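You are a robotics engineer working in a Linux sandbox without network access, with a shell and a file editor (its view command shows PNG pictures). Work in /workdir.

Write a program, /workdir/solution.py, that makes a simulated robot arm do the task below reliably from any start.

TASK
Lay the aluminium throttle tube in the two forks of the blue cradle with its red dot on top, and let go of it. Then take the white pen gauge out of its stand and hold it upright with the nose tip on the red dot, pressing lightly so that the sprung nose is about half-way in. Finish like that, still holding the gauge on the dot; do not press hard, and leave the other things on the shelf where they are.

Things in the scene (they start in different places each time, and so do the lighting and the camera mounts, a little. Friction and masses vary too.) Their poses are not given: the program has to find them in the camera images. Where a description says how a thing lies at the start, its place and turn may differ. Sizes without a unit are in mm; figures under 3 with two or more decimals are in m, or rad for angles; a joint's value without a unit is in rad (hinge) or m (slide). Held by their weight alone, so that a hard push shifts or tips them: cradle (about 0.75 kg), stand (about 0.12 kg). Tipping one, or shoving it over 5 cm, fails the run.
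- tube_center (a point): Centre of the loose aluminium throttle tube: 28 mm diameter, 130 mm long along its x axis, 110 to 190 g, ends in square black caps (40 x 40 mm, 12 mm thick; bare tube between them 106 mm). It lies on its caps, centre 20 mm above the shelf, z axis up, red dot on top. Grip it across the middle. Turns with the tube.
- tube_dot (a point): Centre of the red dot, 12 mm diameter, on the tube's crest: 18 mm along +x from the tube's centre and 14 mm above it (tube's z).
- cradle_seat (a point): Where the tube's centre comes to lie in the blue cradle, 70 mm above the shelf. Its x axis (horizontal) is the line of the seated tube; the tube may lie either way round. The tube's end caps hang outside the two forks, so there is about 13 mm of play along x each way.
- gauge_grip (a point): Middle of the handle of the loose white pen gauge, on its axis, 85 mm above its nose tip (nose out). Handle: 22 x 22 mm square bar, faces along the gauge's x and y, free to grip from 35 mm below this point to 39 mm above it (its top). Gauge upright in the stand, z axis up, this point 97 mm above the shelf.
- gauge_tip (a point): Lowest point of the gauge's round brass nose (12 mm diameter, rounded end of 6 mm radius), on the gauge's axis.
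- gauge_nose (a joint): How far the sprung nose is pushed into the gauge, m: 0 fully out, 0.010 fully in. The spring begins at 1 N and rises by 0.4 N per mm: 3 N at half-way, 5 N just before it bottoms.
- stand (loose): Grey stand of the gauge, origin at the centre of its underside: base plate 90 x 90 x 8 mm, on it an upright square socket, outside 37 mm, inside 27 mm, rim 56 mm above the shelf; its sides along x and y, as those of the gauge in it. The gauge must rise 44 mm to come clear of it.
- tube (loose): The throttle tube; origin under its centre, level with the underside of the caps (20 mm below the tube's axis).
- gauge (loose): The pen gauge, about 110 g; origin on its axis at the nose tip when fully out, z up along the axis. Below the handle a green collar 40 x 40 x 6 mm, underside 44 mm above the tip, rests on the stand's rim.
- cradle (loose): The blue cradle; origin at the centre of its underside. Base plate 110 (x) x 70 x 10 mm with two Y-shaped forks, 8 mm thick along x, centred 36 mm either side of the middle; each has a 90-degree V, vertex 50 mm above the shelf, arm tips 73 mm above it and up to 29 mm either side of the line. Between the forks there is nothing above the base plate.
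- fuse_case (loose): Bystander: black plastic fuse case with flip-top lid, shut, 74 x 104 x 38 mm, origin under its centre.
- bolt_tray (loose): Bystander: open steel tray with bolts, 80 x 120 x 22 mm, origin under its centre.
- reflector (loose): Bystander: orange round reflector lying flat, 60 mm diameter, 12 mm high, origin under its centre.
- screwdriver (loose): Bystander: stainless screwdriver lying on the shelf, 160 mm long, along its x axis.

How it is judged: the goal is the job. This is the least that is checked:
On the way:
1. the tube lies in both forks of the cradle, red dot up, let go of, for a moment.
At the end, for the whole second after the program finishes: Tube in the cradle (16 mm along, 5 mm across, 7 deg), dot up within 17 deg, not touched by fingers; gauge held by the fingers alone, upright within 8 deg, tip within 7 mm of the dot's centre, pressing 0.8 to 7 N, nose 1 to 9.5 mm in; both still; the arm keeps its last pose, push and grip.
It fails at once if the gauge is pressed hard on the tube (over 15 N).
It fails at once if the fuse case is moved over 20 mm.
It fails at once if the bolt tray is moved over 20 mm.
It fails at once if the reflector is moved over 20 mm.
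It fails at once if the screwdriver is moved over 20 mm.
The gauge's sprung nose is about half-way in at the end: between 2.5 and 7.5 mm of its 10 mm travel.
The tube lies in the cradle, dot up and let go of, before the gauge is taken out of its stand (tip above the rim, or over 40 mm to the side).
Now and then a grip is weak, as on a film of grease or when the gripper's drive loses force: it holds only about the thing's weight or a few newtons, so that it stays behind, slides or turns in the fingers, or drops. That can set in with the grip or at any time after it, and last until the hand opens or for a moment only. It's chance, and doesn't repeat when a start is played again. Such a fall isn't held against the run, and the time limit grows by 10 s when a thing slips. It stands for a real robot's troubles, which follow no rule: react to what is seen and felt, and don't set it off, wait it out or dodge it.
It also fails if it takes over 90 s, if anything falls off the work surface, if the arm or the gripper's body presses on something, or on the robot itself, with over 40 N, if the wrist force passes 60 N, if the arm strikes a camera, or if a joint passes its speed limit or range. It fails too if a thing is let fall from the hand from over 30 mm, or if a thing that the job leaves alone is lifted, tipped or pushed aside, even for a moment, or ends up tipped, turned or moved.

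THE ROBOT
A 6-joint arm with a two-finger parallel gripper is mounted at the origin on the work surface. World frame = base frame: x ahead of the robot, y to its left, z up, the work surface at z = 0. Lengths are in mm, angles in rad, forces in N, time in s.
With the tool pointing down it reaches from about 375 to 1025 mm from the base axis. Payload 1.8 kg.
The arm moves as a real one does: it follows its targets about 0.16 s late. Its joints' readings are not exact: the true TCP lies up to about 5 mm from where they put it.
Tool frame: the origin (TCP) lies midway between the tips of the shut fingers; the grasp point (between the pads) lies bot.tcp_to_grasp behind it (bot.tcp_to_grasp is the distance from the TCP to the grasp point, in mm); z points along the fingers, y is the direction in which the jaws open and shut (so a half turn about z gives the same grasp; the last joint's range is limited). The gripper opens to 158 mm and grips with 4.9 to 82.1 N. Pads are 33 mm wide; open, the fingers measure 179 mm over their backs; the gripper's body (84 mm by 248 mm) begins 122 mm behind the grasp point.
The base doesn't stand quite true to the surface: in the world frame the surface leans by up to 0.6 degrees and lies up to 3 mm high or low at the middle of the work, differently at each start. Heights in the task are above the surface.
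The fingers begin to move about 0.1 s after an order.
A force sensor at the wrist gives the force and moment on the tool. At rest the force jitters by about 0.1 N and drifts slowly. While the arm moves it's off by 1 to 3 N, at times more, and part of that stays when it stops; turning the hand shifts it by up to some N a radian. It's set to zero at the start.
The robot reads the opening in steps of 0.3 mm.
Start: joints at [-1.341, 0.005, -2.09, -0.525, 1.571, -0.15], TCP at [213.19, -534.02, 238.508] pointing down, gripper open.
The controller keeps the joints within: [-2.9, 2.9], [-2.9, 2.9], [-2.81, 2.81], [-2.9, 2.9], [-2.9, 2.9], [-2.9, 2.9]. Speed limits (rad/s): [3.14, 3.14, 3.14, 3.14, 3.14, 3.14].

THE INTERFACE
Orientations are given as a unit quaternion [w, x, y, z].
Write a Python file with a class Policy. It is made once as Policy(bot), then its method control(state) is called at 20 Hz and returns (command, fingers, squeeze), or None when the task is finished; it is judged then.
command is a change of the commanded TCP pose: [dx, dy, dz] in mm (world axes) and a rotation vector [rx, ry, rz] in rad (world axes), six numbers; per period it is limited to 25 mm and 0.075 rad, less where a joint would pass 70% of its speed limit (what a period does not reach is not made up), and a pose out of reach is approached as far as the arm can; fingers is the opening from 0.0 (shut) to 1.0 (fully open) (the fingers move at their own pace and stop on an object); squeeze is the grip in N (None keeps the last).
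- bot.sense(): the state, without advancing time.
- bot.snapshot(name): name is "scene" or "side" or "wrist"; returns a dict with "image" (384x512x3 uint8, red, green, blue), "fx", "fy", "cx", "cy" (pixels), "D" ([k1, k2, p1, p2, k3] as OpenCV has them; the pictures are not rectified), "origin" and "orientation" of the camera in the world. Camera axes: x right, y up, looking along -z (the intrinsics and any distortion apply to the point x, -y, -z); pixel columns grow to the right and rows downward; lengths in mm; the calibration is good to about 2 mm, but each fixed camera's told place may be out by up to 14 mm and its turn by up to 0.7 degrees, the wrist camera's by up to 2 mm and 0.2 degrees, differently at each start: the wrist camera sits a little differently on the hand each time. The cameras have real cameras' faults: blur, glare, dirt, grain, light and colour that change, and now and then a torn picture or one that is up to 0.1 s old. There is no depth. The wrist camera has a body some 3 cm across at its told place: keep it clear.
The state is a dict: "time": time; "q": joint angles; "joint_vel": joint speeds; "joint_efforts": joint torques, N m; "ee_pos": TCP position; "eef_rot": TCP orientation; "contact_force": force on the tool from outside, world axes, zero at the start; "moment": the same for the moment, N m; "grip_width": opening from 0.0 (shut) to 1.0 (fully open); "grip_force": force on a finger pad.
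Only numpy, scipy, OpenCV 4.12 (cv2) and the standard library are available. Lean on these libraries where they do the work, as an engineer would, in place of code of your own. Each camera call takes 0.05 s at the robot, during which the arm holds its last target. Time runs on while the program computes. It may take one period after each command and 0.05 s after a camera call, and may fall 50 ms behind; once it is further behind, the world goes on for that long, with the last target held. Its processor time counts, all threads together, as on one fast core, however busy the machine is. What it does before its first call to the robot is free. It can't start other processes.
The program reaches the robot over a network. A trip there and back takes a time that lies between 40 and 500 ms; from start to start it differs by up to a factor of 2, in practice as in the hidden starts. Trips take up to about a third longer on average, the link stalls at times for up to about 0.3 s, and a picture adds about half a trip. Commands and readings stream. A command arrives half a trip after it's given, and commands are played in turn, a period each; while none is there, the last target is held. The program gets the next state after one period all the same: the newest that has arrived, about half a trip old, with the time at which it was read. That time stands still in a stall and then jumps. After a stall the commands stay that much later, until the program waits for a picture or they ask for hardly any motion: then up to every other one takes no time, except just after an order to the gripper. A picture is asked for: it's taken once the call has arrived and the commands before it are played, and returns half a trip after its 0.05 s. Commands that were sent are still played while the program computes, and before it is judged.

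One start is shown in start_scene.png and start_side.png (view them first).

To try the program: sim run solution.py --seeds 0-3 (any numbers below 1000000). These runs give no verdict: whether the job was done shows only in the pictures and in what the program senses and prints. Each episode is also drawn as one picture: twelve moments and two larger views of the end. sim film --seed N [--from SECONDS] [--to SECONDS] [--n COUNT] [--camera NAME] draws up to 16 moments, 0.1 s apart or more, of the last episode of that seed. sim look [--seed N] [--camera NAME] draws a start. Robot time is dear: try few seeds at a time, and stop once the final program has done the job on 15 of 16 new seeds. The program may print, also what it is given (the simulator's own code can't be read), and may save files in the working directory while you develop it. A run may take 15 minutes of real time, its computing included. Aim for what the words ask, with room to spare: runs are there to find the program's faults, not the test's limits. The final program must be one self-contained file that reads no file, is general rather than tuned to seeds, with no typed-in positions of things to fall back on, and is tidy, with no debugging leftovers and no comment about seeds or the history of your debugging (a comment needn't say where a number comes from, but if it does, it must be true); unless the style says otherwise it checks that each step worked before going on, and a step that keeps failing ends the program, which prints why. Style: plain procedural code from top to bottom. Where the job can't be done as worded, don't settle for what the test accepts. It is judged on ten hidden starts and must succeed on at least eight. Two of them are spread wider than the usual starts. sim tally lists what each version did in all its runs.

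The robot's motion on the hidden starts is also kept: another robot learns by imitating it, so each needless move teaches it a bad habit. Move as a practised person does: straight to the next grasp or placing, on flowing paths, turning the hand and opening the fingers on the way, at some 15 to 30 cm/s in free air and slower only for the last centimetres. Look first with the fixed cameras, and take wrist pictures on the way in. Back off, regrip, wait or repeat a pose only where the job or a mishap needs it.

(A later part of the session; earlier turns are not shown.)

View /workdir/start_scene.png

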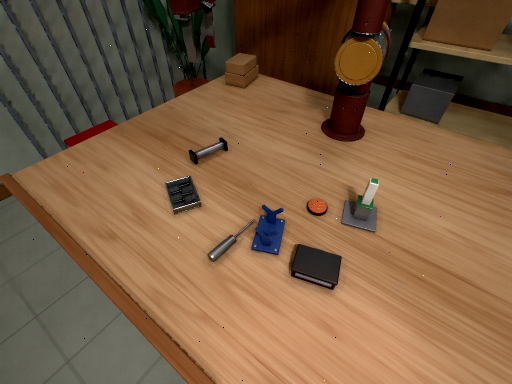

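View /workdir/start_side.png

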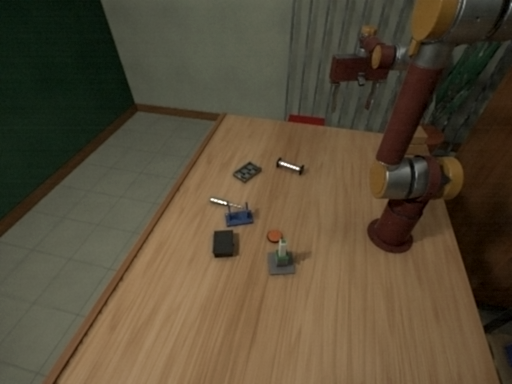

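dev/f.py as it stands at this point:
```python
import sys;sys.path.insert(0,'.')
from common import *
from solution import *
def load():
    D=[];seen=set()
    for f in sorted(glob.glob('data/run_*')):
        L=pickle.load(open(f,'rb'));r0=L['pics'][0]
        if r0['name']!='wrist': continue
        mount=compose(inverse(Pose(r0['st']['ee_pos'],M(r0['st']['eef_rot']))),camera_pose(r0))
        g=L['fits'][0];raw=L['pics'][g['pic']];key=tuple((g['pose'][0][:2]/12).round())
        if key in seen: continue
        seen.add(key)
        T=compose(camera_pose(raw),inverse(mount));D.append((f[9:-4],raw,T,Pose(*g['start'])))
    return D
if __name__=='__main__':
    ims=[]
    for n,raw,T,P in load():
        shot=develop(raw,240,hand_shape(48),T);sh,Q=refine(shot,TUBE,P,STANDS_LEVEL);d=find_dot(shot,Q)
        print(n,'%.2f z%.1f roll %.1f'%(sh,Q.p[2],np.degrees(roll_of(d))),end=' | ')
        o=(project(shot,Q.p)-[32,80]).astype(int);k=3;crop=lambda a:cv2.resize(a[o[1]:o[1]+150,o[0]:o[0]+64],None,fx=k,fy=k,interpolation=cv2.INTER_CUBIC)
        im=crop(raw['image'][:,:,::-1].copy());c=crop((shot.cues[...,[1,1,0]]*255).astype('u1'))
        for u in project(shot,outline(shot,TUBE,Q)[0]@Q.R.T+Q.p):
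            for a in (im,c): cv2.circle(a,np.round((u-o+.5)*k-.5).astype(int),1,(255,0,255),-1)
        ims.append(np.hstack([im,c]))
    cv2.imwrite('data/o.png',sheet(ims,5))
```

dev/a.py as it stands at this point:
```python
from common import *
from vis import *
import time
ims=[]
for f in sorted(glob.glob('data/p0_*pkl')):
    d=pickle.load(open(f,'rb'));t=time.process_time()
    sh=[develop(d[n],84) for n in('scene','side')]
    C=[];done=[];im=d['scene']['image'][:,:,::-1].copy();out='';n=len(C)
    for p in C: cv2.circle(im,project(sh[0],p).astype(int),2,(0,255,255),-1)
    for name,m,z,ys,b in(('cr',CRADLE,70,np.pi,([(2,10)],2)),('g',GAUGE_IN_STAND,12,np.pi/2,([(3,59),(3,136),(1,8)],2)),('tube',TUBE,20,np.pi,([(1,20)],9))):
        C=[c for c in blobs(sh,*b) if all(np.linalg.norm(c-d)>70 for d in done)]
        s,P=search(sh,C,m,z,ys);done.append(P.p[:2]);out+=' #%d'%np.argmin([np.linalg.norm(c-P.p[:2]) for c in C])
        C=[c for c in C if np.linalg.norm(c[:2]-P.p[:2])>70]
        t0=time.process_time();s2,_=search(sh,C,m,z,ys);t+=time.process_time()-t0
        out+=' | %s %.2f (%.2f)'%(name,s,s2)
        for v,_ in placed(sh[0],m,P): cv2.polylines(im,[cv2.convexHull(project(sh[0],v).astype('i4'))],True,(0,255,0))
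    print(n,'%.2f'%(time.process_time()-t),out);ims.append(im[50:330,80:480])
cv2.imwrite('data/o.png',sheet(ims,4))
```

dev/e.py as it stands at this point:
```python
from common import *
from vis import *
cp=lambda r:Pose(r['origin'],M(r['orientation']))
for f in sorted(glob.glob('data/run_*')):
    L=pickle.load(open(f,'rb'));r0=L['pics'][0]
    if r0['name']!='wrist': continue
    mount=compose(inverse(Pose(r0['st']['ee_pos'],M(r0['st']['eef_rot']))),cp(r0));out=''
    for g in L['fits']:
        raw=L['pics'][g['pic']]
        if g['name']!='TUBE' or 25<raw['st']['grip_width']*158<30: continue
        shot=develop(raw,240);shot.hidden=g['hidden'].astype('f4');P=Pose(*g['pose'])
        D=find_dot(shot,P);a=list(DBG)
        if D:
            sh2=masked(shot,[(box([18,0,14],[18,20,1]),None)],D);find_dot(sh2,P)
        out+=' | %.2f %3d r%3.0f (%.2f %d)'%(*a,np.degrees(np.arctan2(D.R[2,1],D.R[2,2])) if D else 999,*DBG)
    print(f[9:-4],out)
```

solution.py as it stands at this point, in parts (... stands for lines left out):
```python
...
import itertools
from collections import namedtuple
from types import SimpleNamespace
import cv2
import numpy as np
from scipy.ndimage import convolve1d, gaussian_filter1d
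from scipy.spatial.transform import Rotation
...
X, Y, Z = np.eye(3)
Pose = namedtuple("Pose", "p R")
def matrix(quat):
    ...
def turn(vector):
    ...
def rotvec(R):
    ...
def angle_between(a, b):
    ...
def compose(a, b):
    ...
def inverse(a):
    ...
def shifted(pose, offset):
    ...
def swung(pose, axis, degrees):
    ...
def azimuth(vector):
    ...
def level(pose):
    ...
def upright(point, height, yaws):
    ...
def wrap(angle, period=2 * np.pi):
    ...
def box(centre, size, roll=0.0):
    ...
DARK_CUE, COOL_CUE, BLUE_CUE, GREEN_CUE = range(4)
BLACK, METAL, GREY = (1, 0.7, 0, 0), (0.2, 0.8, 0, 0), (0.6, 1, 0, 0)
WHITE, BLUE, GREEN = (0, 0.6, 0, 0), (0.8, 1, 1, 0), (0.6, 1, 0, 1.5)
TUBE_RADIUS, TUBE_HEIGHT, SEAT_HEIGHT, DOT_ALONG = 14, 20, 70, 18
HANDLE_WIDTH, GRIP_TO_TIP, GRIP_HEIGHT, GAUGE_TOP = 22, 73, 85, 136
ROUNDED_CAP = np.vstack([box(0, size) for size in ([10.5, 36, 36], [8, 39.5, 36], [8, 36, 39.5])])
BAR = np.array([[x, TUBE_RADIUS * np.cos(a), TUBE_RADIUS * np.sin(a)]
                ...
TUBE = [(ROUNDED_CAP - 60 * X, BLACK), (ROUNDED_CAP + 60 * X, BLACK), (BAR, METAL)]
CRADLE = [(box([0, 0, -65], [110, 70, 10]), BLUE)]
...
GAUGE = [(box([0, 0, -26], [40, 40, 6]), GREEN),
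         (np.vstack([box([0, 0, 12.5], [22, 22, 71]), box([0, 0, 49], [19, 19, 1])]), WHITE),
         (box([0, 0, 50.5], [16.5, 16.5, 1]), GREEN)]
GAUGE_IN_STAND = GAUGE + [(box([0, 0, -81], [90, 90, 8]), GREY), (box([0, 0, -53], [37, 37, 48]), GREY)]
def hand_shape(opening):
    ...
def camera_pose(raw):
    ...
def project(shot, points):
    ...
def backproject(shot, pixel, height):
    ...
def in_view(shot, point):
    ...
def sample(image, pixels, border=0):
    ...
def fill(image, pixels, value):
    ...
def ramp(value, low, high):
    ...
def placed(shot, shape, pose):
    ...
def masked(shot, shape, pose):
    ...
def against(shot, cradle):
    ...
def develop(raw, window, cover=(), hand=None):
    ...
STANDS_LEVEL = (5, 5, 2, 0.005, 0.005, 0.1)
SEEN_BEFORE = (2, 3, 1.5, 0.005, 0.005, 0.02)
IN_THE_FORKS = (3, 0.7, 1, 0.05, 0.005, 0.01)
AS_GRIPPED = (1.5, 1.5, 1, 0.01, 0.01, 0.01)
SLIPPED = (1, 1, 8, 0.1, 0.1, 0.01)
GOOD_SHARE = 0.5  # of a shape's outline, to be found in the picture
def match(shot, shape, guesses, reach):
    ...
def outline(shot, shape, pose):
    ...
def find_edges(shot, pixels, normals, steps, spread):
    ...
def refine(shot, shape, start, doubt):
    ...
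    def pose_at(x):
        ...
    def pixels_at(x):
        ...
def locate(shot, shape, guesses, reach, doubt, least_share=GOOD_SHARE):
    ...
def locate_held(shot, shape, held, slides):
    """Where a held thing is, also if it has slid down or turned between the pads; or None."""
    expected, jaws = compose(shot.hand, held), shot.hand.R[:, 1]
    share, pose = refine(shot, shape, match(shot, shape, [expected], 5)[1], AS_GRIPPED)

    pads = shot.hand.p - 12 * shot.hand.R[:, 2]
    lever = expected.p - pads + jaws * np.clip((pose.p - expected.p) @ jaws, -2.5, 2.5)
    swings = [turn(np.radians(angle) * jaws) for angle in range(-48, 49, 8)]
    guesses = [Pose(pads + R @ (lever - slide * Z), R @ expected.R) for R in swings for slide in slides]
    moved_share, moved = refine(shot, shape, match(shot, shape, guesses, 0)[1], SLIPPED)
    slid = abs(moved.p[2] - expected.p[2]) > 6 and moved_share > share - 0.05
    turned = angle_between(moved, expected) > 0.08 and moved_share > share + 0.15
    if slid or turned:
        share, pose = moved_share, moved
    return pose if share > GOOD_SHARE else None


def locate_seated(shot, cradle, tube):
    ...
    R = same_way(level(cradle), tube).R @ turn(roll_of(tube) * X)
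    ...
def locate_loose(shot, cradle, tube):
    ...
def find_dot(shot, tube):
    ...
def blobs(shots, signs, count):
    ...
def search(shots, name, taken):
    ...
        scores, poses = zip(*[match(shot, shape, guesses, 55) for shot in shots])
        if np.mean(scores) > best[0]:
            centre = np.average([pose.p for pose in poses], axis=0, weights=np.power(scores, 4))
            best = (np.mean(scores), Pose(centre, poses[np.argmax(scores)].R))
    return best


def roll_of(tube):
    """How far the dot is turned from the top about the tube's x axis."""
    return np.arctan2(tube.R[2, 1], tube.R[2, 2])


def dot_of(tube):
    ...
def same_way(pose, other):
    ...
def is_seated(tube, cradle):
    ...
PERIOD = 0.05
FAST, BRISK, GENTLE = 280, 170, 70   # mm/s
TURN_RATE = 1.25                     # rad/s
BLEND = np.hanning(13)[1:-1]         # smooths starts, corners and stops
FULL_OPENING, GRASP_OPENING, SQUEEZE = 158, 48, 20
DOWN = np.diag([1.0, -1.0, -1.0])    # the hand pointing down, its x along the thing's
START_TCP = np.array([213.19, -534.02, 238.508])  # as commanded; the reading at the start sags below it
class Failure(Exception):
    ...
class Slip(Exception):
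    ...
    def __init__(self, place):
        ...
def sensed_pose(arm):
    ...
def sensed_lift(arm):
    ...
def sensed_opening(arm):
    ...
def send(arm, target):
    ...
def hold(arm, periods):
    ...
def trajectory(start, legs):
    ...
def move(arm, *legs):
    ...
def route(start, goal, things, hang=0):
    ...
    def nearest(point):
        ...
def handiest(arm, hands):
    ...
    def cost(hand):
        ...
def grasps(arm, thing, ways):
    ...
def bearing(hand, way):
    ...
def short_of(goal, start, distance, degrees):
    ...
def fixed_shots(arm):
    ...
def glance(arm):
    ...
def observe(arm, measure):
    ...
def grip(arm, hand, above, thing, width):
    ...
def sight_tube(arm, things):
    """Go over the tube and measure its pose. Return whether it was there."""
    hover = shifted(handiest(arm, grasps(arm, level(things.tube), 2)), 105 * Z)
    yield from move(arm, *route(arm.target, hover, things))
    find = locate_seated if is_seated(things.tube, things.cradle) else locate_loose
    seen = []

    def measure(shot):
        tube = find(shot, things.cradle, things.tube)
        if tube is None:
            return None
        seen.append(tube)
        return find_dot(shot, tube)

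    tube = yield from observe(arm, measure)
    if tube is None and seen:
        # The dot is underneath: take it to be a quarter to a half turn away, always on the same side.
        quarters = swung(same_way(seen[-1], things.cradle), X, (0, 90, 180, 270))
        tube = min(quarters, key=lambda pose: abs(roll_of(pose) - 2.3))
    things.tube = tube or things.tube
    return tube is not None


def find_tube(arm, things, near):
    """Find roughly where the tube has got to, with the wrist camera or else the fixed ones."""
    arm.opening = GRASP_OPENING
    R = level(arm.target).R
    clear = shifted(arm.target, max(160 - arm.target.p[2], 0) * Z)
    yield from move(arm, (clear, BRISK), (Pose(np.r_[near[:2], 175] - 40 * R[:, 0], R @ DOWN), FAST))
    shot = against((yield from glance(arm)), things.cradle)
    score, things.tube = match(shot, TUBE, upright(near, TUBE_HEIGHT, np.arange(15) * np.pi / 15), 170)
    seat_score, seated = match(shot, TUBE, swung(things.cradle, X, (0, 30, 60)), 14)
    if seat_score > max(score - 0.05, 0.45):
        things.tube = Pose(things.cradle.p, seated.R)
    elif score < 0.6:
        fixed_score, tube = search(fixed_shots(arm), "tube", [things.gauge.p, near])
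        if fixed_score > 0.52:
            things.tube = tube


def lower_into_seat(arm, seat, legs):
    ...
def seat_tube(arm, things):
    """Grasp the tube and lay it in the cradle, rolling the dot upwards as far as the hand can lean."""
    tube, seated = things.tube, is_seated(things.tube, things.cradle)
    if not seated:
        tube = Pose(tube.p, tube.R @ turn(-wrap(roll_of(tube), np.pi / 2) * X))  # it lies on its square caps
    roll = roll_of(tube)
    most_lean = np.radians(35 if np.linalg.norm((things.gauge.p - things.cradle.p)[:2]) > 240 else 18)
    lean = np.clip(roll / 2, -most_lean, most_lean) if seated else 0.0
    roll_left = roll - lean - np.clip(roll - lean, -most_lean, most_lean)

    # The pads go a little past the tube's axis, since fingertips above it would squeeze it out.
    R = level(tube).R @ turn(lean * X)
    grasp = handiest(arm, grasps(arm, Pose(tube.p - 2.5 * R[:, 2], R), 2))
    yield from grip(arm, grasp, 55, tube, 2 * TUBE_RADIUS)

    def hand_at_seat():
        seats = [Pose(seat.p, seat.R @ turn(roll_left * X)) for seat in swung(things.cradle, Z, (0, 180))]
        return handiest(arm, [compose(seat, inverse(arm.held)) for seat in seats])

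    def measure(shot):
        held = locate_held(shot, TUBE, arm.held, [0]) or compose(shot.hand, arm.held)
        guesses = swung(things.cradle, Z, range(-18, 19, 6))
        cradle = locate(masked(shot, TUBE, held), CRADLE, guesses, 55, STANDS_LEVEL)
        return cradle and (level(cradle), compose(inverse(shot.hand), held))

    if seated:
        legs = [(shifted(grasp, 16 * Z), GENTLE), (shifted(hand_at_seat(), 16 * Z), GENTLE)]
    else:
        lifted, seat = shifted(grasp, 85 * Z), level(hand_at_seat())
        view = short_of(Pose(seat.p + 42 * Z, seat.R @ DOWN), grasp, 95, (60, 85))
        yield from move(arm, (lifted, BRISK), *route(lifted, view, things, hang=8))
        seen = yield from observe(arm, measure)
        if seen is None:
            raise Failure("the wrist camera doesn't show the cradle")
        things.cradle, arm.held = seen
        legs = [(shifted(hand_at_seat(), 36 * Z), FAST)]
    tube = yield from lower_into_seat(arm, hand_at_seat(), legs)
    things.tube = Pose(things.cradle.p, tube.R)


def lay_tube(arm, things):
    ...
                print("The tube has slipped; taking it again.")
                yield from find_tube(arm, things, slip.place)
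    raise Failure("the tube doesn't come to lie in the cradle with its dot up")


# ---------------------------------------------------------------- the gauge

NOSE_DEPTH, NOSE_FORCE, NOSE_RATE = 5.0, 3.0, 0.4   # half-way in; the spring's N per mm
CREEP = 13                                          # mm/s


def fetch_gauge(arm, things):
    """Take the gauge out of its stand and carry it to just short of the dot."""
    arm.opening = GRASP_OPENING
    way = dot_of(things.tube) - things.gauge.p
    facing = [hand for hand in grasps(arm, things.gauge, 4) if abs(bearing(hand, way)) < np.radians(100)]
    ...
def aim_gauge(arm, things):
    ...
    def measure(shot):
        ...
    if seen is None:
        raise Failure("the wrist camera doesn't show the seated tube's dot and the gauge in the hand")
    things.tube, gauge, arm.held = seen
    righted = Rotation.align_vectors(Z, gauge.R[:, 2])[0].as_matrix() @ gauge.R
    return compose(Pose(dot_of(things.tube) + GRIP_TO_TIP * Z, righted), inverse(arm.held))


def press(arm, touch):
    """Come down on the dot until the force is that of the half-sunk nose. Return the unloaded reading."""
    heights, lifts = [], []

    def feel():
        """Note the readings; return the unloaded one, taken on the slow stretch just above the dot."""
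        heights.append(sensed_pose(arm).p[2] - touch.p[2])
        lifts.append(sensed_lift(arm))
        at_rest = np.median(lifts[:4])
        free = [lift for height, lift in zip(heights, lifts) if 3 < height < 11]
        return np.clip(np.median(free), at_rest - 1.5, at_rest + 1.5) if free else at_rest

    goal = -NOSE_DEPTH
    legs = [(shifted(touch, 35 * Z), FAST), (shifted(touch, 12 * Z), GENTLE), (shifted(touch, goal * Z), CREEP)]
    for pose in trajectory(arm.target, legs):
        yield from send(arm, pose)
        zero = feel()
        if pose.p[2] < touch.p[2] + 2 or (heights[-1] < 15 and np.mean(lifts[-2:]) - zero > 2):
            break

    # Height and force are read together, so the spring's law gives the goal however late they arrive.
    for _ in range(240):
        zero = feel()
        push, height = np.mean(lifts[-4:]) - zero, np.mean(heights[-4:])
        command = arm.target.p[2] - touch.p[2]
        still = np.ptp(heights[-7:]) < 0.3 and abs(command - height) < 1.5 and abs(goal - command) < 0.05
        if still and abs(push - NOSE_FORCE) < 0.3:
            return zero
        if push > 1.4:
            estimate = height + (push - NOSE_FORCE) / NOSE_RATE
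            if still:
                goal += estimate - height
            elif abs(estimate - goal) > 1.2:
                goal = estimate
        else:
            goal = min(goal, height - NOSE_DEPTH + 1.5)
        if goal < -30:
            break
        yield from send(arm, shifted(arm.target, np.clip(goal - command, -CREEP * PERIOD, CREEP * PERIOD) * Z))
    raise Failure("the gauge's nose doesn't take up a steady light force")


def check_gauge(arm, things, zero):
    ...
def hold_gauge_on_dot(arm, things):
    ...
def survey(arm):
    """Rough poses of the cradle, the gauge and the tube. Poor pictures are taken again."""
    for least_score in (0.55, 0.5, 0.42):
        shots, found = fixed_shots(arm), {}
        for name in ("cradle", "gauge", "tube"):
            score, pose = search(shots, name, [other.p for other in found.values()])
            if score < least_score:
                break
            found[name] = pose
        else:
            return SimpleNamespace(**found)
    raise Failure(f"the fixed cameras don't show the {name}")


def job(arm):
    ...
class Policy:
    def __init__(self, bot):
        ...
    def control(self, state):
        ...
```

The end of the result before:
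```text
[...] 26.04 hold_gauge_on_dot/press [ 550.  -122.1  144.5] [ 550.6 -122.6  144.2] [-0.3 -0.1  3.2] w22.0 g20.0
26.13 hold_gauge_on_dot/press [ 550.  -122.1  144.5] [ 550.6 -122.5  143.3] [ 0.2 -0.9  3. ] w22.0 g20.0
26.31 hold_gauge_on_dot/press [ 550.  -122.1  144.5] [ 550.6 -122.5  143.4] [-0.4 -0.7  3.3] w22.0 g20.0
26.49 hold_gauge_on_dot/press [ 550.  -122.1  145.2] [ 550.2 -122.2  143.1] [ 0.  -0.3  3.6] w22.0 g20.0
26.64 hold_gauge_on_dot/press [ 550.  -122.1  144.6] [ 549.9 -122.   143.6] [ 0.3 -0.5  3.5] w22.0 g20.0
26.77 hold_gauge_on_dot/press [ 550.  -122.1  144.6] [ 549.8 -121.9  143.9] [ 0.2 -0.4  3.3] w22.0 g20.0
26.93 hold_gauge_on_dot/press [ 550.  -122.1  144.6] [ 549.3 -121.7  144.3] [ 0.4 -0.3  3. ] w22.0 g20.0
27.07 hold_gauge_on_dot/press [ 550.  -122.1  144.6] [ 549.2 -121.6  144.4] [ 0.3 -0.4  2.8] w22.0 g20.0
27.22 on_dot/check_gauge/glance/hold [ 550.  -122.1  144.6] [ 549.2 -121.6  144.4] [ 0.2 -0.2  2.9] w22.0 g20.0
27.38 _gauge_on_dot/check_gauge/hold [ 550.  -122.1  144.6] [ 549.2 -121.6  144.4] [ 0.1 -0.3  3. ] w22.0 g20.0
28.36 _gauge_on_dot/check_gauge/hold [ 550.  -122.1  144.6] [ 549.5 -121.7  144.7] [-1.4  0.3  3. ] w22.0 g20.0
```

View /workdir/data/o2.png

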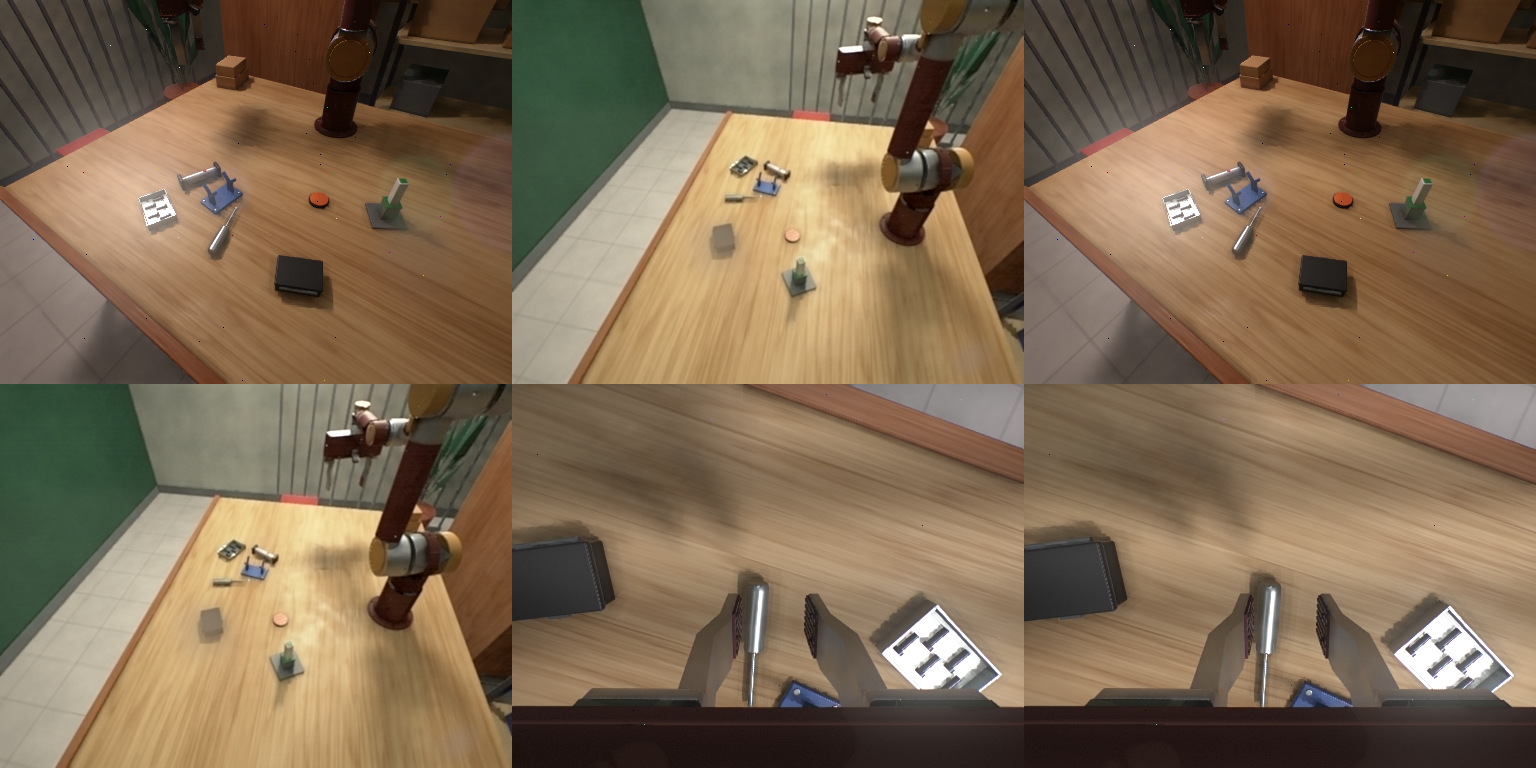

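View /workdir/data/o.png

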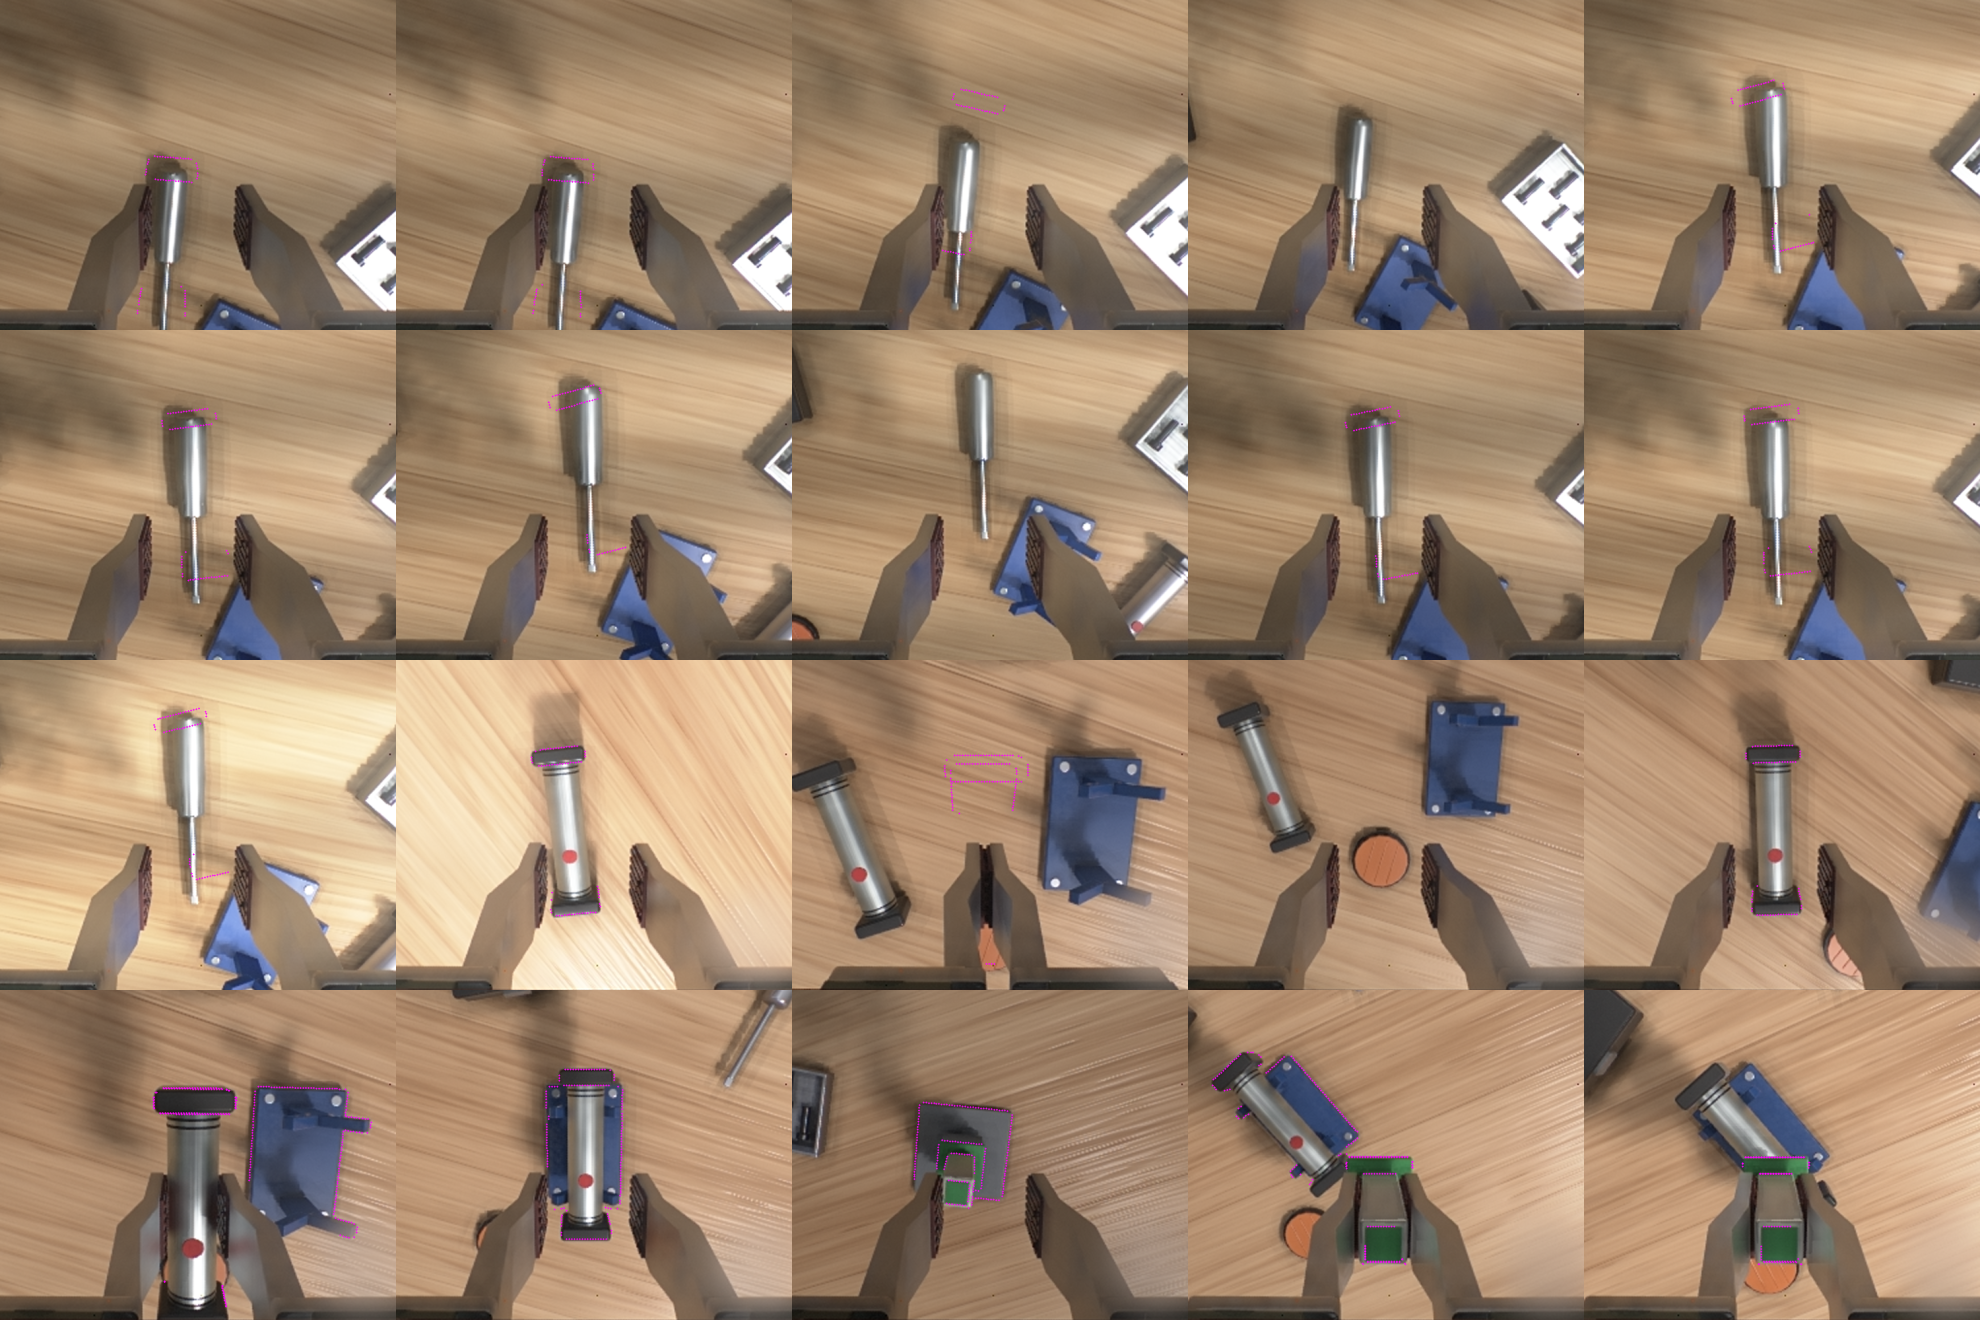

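```bash
cd /workdir; python3 - <<'E'
def rep(a,b):
    global s
    assert a in s,a
    s=s.replace(a,b)
def between(a,b,new):
    global s
    i=s.index(a);j=s.index(b,i);s=s[:i]+new+s[j:]
s=open('solution.py').read()
between("def blobs","def roll_of",'''def candidates(shots, signs, count, taken):
    """Places in reach, clear of the taken ones, where the pictures show all the signs: (cue, height)."""
    x, y = np.meshgrid(np.arange(150, 1000, 6.0), np.arange(-700, 700, 6.0))
    total = np.abs(np.hypot(x, y) - 650) < 350
    for cue, height in signs:
        points = np.dstack([x, y, np.full_like(x, height)])
        views = [sample(shot.cues[..., cue] * (1 - shot.hidden), project(shot, points)) for shot in shots]
        total = total * np.mean([np.sqrt(cv2.GaussianBlur(view, None, 4)) for view in views], axis=0)
    for point in taken:
        total[np.hypot(x - point[0], y - point[1]) < 60] = 0
    places, least = [], 0.3 * total.max()
    while len(places) < count and total.max() > least:
        places.append(np.array([x.flat[total.argmax()], y.flat[total.argmax()]]))
        total[np.hypot(x - places[-1][0], y - places[-1][1]) < 80] = 0
    return places


def search(shots, name, taken=()):
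    """The best (score, pose) of a thing in the fixed cameras' pictures, and these with it masked."""
    shape, height, symmetry, signs, count = {
        "cradle": (CRADLE, SEAT_HEIGHT, np.pi, [(BLUE_CUE, 10)], 2),
        "gauge": (GAUGE_IN_STAND, GRIP_HEIGHT, np.pi / 2,
                  [(GREEN_CUE, 59), (GREEN_CUE, GAUGE_TOP), (COOL_CUE, 8)], 6),
        "tube": (TUBE, TUBE_HEIGHT, np.pi, [(COOL_CUE, TUBE_HEIGHT)], 14)}[name]
    best = (0.0, None, shots)
    for place in candidates(shots, signs, count, taken):
        guesses = upright(place, height, np.arange(0, symmetry - 0.01, np.pi / 10))
        scores, poses = zip(*[match(shot, shape, guesses, 55) for shot in shots])
        centre = np.average([pose.p for pose in poses], axis=0, weights=np.power(scores, 4) + 1e-9)
        if np.mean(scores) > best[0] and all(np.linalg.norm((centre - point)[:2]) > 50 for point in taken):
            rest = [masked(shot, shape, pose) for shot, pose in zip(shots, poses)]
            best = (np.mean(scores), Pose(centre, poses[np.argmax(scores)].R), rest)
    return best


''')
rep("""            score, pose = search(shots, name, [other.p for other in found.values()])
""","""            score, pose, shots = search(shots, name, [other.p for other in found.values()])
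""")
rep("return SimpleNamespace(**found)","return SimpleNamespace(**found, handled=False, ruled_out=[])")
rep("""        fixed_score, tube = search(fixed_shots(arm), "tube", [things.gauge.p, near])
        if fixed_score > 0.52:
            things.tube = tube
""","""        things.ruled_out.append(near)
        _, _, shots = search(fixed_shots(arm), "cradle")
        _, tube, _ = search(shots, "tube", [things.gauge.p, *things.ruled_out])
        things.tube = tube or things.tube
""")
rep("if tube is None and seen:","if tube is None and seen and things.handled:")
rep("    yield from grip(arm, grasp, 55,","    things.handled = True\n    yield from grip(arm, grasp, 55,")
rep("expected.p[2]) > 6 and","expected.p[2]) > 5 and")
between("def press(","    goal = -NOSE",'''def unloaded_reading(heights, lifts):
    """The force sensor's reading without contact, from the spring's law fitted to a descent.

    The heights are above the expected touch. Only the rest at the start and the slow part count.
    """
    heights, lifts = np.array(heights), np.array(lifts)
    calm = (np.arange(len(heights)) < 5) | (heights < 18)
    depths = np.arange(-30, 25, 0.25)[:, None] - heights[calm]
    unloaded = lifts[calm] - np.where(depths > 0, NOSE_PRELOAD + NOSE_RATE * depths, 0)
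    return unloaded[unloaded.var(1).argmin()].mean()


def press(arm, touch):
    """Come down on the dot until the force is that of the half-sunk nose. Return the unloaded reading."""
    heights, lifts, zero, loaded = [], [], 0.0, False

    def feel():
        """Note the readings. The zero is final once the nose is well in: a weak grip may then slide."""
        nonlocal zero, loaded
        heights.append(sensed_pose(arm).p[2] - touch.p[2])
        lifts.append(sensed_lift(arm))
        if not loaded:
            zero = unloaded_reading(heights, lifts)
            loaded = heights[-1] < 15 and np.mean(lifts[-5:]) - zero > 2

''')
rep("        zero = feel()\n","        feel()\n")
rep("NOSE_DEPTH, NOSE_FORCE, NOSE_RATE = 5.0, 3.0, 0.4   # half-way in; the spring's N per mm\nCREEP = 13                                          # mm/s\n",
"NOSE_PRELOAD, NOSE_RATE = 1.0, 0.4   # N, N/mm\nNOSE_DEPTH = 5.0                     # half-way in\nNOSE_FORCE = NOSE_PRELOAD + NOSE_RATE * NOSE_DEPTH\nCREEP = 13                           # mm/s\n")
open('solution.py','w').write(s)
E
cat > dev/i.py <<'E'
from f import *
import solution as S,time
sets=[(f[5:-4],[pickle.load(open(f,'rb'))[n] for n in('scene','side')],None) for f in sorted(glob.glob('data/p0_*pkl'))]
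for f in sorted(glob.glob('data/run_*')):
    L=pickle.load(open(f,'rb'))
    if L['pics'][0]['name']!='wrist': continue
    sets.append((f[9:-4],L['pics'][1:3],L))
for n,raws,L in sets:
    t=time.process_time();shots=[develop(r,84) for r in raws];taken=[];out='';dt=0
    for name in('cradle','gauge','tube'):
        sc,P,rest=search(shots,name,taken);taken.append(P.p);t0=time.process_time();s2=search(shots,name,taken)[0];dt+=time.process_time()-t0;shots=rest
        out+=' | %.2f (%.2f)'%(sc,s2)
        if L:
            g=[g for g in L['fits'] if g['name']==dict(cradle='CRADLE',gauge='STAND',tube='TUBE')[name]]
            if g: out+=' e%2.0f'%np.linalg.norm((g[0]['pose'][0]-P.p)[:2])
    P=[s for s in L['st'] if s['where'].endswith('press')] if L else []
    if P:
        z=np.array([s['ee_pos'][2] for s in P]);F=np.array([s['contact_force'][2] for s in P]);out+=' rest %.2f zero'%np.median(F[:4])
        for off in (5,-2,-7):
            h=z-z[-1]-off
            for k in range(1,len(z)+1):
                zero=unloaded_reading(h[:k],F[:k])
                if h[k-1]<15 and F[max(k-5,0):k].mean()-zero>2: break
            out+=' %.2f'%zero
    print(n,'%.1fs'%(time.process_time()-t-dt),out)
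E
cd dev; python3 i.py
```

```text
p0_0_1122 1.3s  | 0.79 (0.00) | 0.77 (0.00) | 0.67 (0.48)
p0_1_1125 1.5s  | 0.82 (0.00) | 0.80 (0.00) | 0.64 (0.51)
p0_9_1481 1.1s  | 0.79 (0.00) | 0.80 (0.00) | 0.75 (0.46)
p0_9_1483 1.3s  | 0.81 (0.00) | 0.82 (0.00) | 0.68 (0.44)
p0_9_1486 1.0s  | 0.78 (0.00) | 0.69 (0.00) | 0.66 (0.53)
p0_9_1487 1.3s  | 0.81 (0.00) | 0.77 (0.39) | 0.62 (0.43)
p0_9_1846 1.4s  | 0.76 (0.00) | 0.76 (0.27) | 0.61 (0.51)
p0_9_1901 1.0s  | 0.86 (0.00) | 0.87 (0.00) | 0.75 (0.47)
p0_9_1904 1.3s  | 0.79 (0.00) | 0.64 (0.24) | 0.78 (0.46)
p0_9_1907 1.2s  | 0.82 (0.00) | 0.80 (0.28) | 0.65 (0.48)
p0_9_2223 1.0s  | 0.82 (0.00) | 0.82 (0.34) | 0.64 (0.48)
p0_9_2257 1.5s  | 0.78 (0.00) | 0.76 (0.30) | 0.73 (0.47)
p0_9_2289 1.2s  | 0.69 (0.00) | 0.79 (0.00) | 0.72 (0.50)
p0_9_2339 1.1s  | 0.86 (0.00) | 0.83 (0.00) | 0.73 (0.44)
p0_9_2618 1.3s  | 0.79 (0.00) | 0.78 (0.00) | 0.70 (0.45)
p0_9_2630 1.1s  | 0.75 (0.00) | 0.76 (0.59) | 0.70 (0.49)
1158 1.2s  | 0.76 (0.00) e 5 | 0.33 (0.25) e526 | 0.70 (0.47) e 6 rest -1.66 zero -1.46 -1.46 -1.52
12287 1.4s  | 0.81 (0.00) e 5 | 0.77 (0.38) e 5 | 0.61 (0.44) e 6 rest -1.29 zero -1.43 -1.41 -1.40
12290 1.8s  | 0.75 (0.00) e 8 | 0.75 (0.25) e 6 | 0.62 (0.46) e11 rest -1.15 zero -0.94 -0.94 -0.95
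12291 1.4s  | 0.80 (0.00) e13 | 0.65 (0.24) e22 | 0.78 (0.46) e12 rest -0.95 zero -1.09 -1.06 -1.03
12292 1.1s  | 0.86 (0.00) e 6 | 0.87 (0.00) e11 | 0.75 (0.47) e 4 rest -1.44 zero -1.10 -1.07 -1.12
1269 1.3s  | 0.80 (0.00) e10 | 0.76 (0.56) e13 | 0.69 (0.54) e11 rest -1.24 zero -1.40 -1.35 -1.35
1418 1.3s  | 0.83 (0.00) e 6 | 0.82 (0.26) e15 | 0.75 (0.49) e 8 rest -1.04 zero -1.00 -0.94 -0.94
14230 1.0s  | 0.83 (0.00) e14 | 0.80 (0.00) e13 | 0.67 (0.49) e17 rest -1.89 zero -1.67 -1.59 -1.64
14438 1.3s  | 0.82 (0.00) e10 | 0.35 (0.30) e957 | 0.66 (0.50) e13 rest -1.47 zero -1.61 -1.56 -1.59
14527 1.2s  | 0.79 (0.00) e13 | 0.75 (0.46) e14 | 0.75 (0.44) e 7 rest -1.23 zero -1.13 -1.09 -1.15
14998 1.1s  | 0.69 (0.00) e13 | 0.79 (0.00) e 9 | 0.71 (0.52) e14 rest -1.15 zero -1.05 -1.01 -1.02
1820 0.8s  | 0.80 (0.00) e 7 | 0.81 (0.00) e 8 | 0.77 (0.46) e 8 rest -1.33 zero -1.39 -1.27 -1.29
21386 1.0s  | 0.79 (0.00) e21 | 0.80 (0.00) e17 | 0.76 (0.46) e28
21387 1.1s  | 0.81 (0.00) e10 | 0.82 (0.00) e 9 | 0.68 (0.44) e 9
23117 1.2s  | 0.86 (0.00) e 6 | 0.87 (0.00) e11 | 0.75 (0.47) e 6 rest -1.19 zero -1.14 -1.13 -1.09
23118 1.0s  | 0.80 (0.00) e13 | 0.65 (0.24) e22 | 0.78 (0.46) e12 rest -1.32 zero -1.10 -1.13 -1.10
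25466 1.2s  | 0.79 (0.00) e13 | 0.75 (0.46) e14 | 0.75 (0.44) e 7 rest -1.17 zero -1.12 -1.05 -1.06
25467 1.0s  | 0.83 (0.00) e14 | 0.80 (0.00) e15 | 0.67 (0.49) e17 rest -1.57 zero -1.54 -1.52 -1.53
25468 1.2s  | 0.85 (0.00) e 4 | 0.83 (0.00) e 6 | 0.73 (0.43) e 1 rest -1.34 zero -1.62 -1.53 -1.53
25470 1.1s  | 0.75 (0.00) e 8 | 0.75 (0.25) e 6 | 0.62 (0.46) e11 rest -0.96 zero -0.93 -0.95 -0.95
27005 1.2s  | 0.79 (0.00) e11 | 0.80 (0.54) e12 | 0.67 (0.44) e10 rest -1.60 zero -1.46 -1.46 -1.41
27008 1.0s  | 0.75 (0.00) | 0.75 (0.59) | 0.70 (0.49) e13
31294 1.1s  | 0.75 (0.00) e 8 | 0.75 (0.59) e11 | 0.70 (0.49) e10 rest -2.11 zero -2.15 -2.09 -2.01
31297 1.1s  | 0.62 (0.00) | 0.81 (0.00) | 0.61 (0.50) e217
31298 0.9s  | 0.78 (0.00) e 9 | 0.83 (0.00) e 9 | 0.74 (0.49) e 4 rest -1.10 zero -1.07 -1.10 -1.05
31299 1.2s  | 0.78 (0.00) e15 | 0.77 (0.66) e26 | 0.73 (0.50) e21 rest -1.19 zero -0.97 -0.96 -0.95
7997 1.0s  | 0.82 (0.00) e10 | 0.81 (0.00) e10 | 0.65 (0.51) e10 rest -1.37 zero -1.26 -1.25 -1.23
7998 1.0s  | 0.79 (0.00) e21 | 0.80 (0.00) e17 | 0.76 (0.46) e28 rest -2.49 zero -2.24 -2.25 -2.30
8001 1.2s  | 0.81 (0.00) e10 | 0.82 (0.00) e 8 | 0.68 (0.44) e 9 rest -1.38 zero -1.36 -1.33 -1.27
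8002 1.0s  | 0.78 (0.00) e 9 | 0.70 (0.00) e 4 | 0.66 (0.51) e16 rest -2.32 zero -2.39 -2.42 -2.43
```

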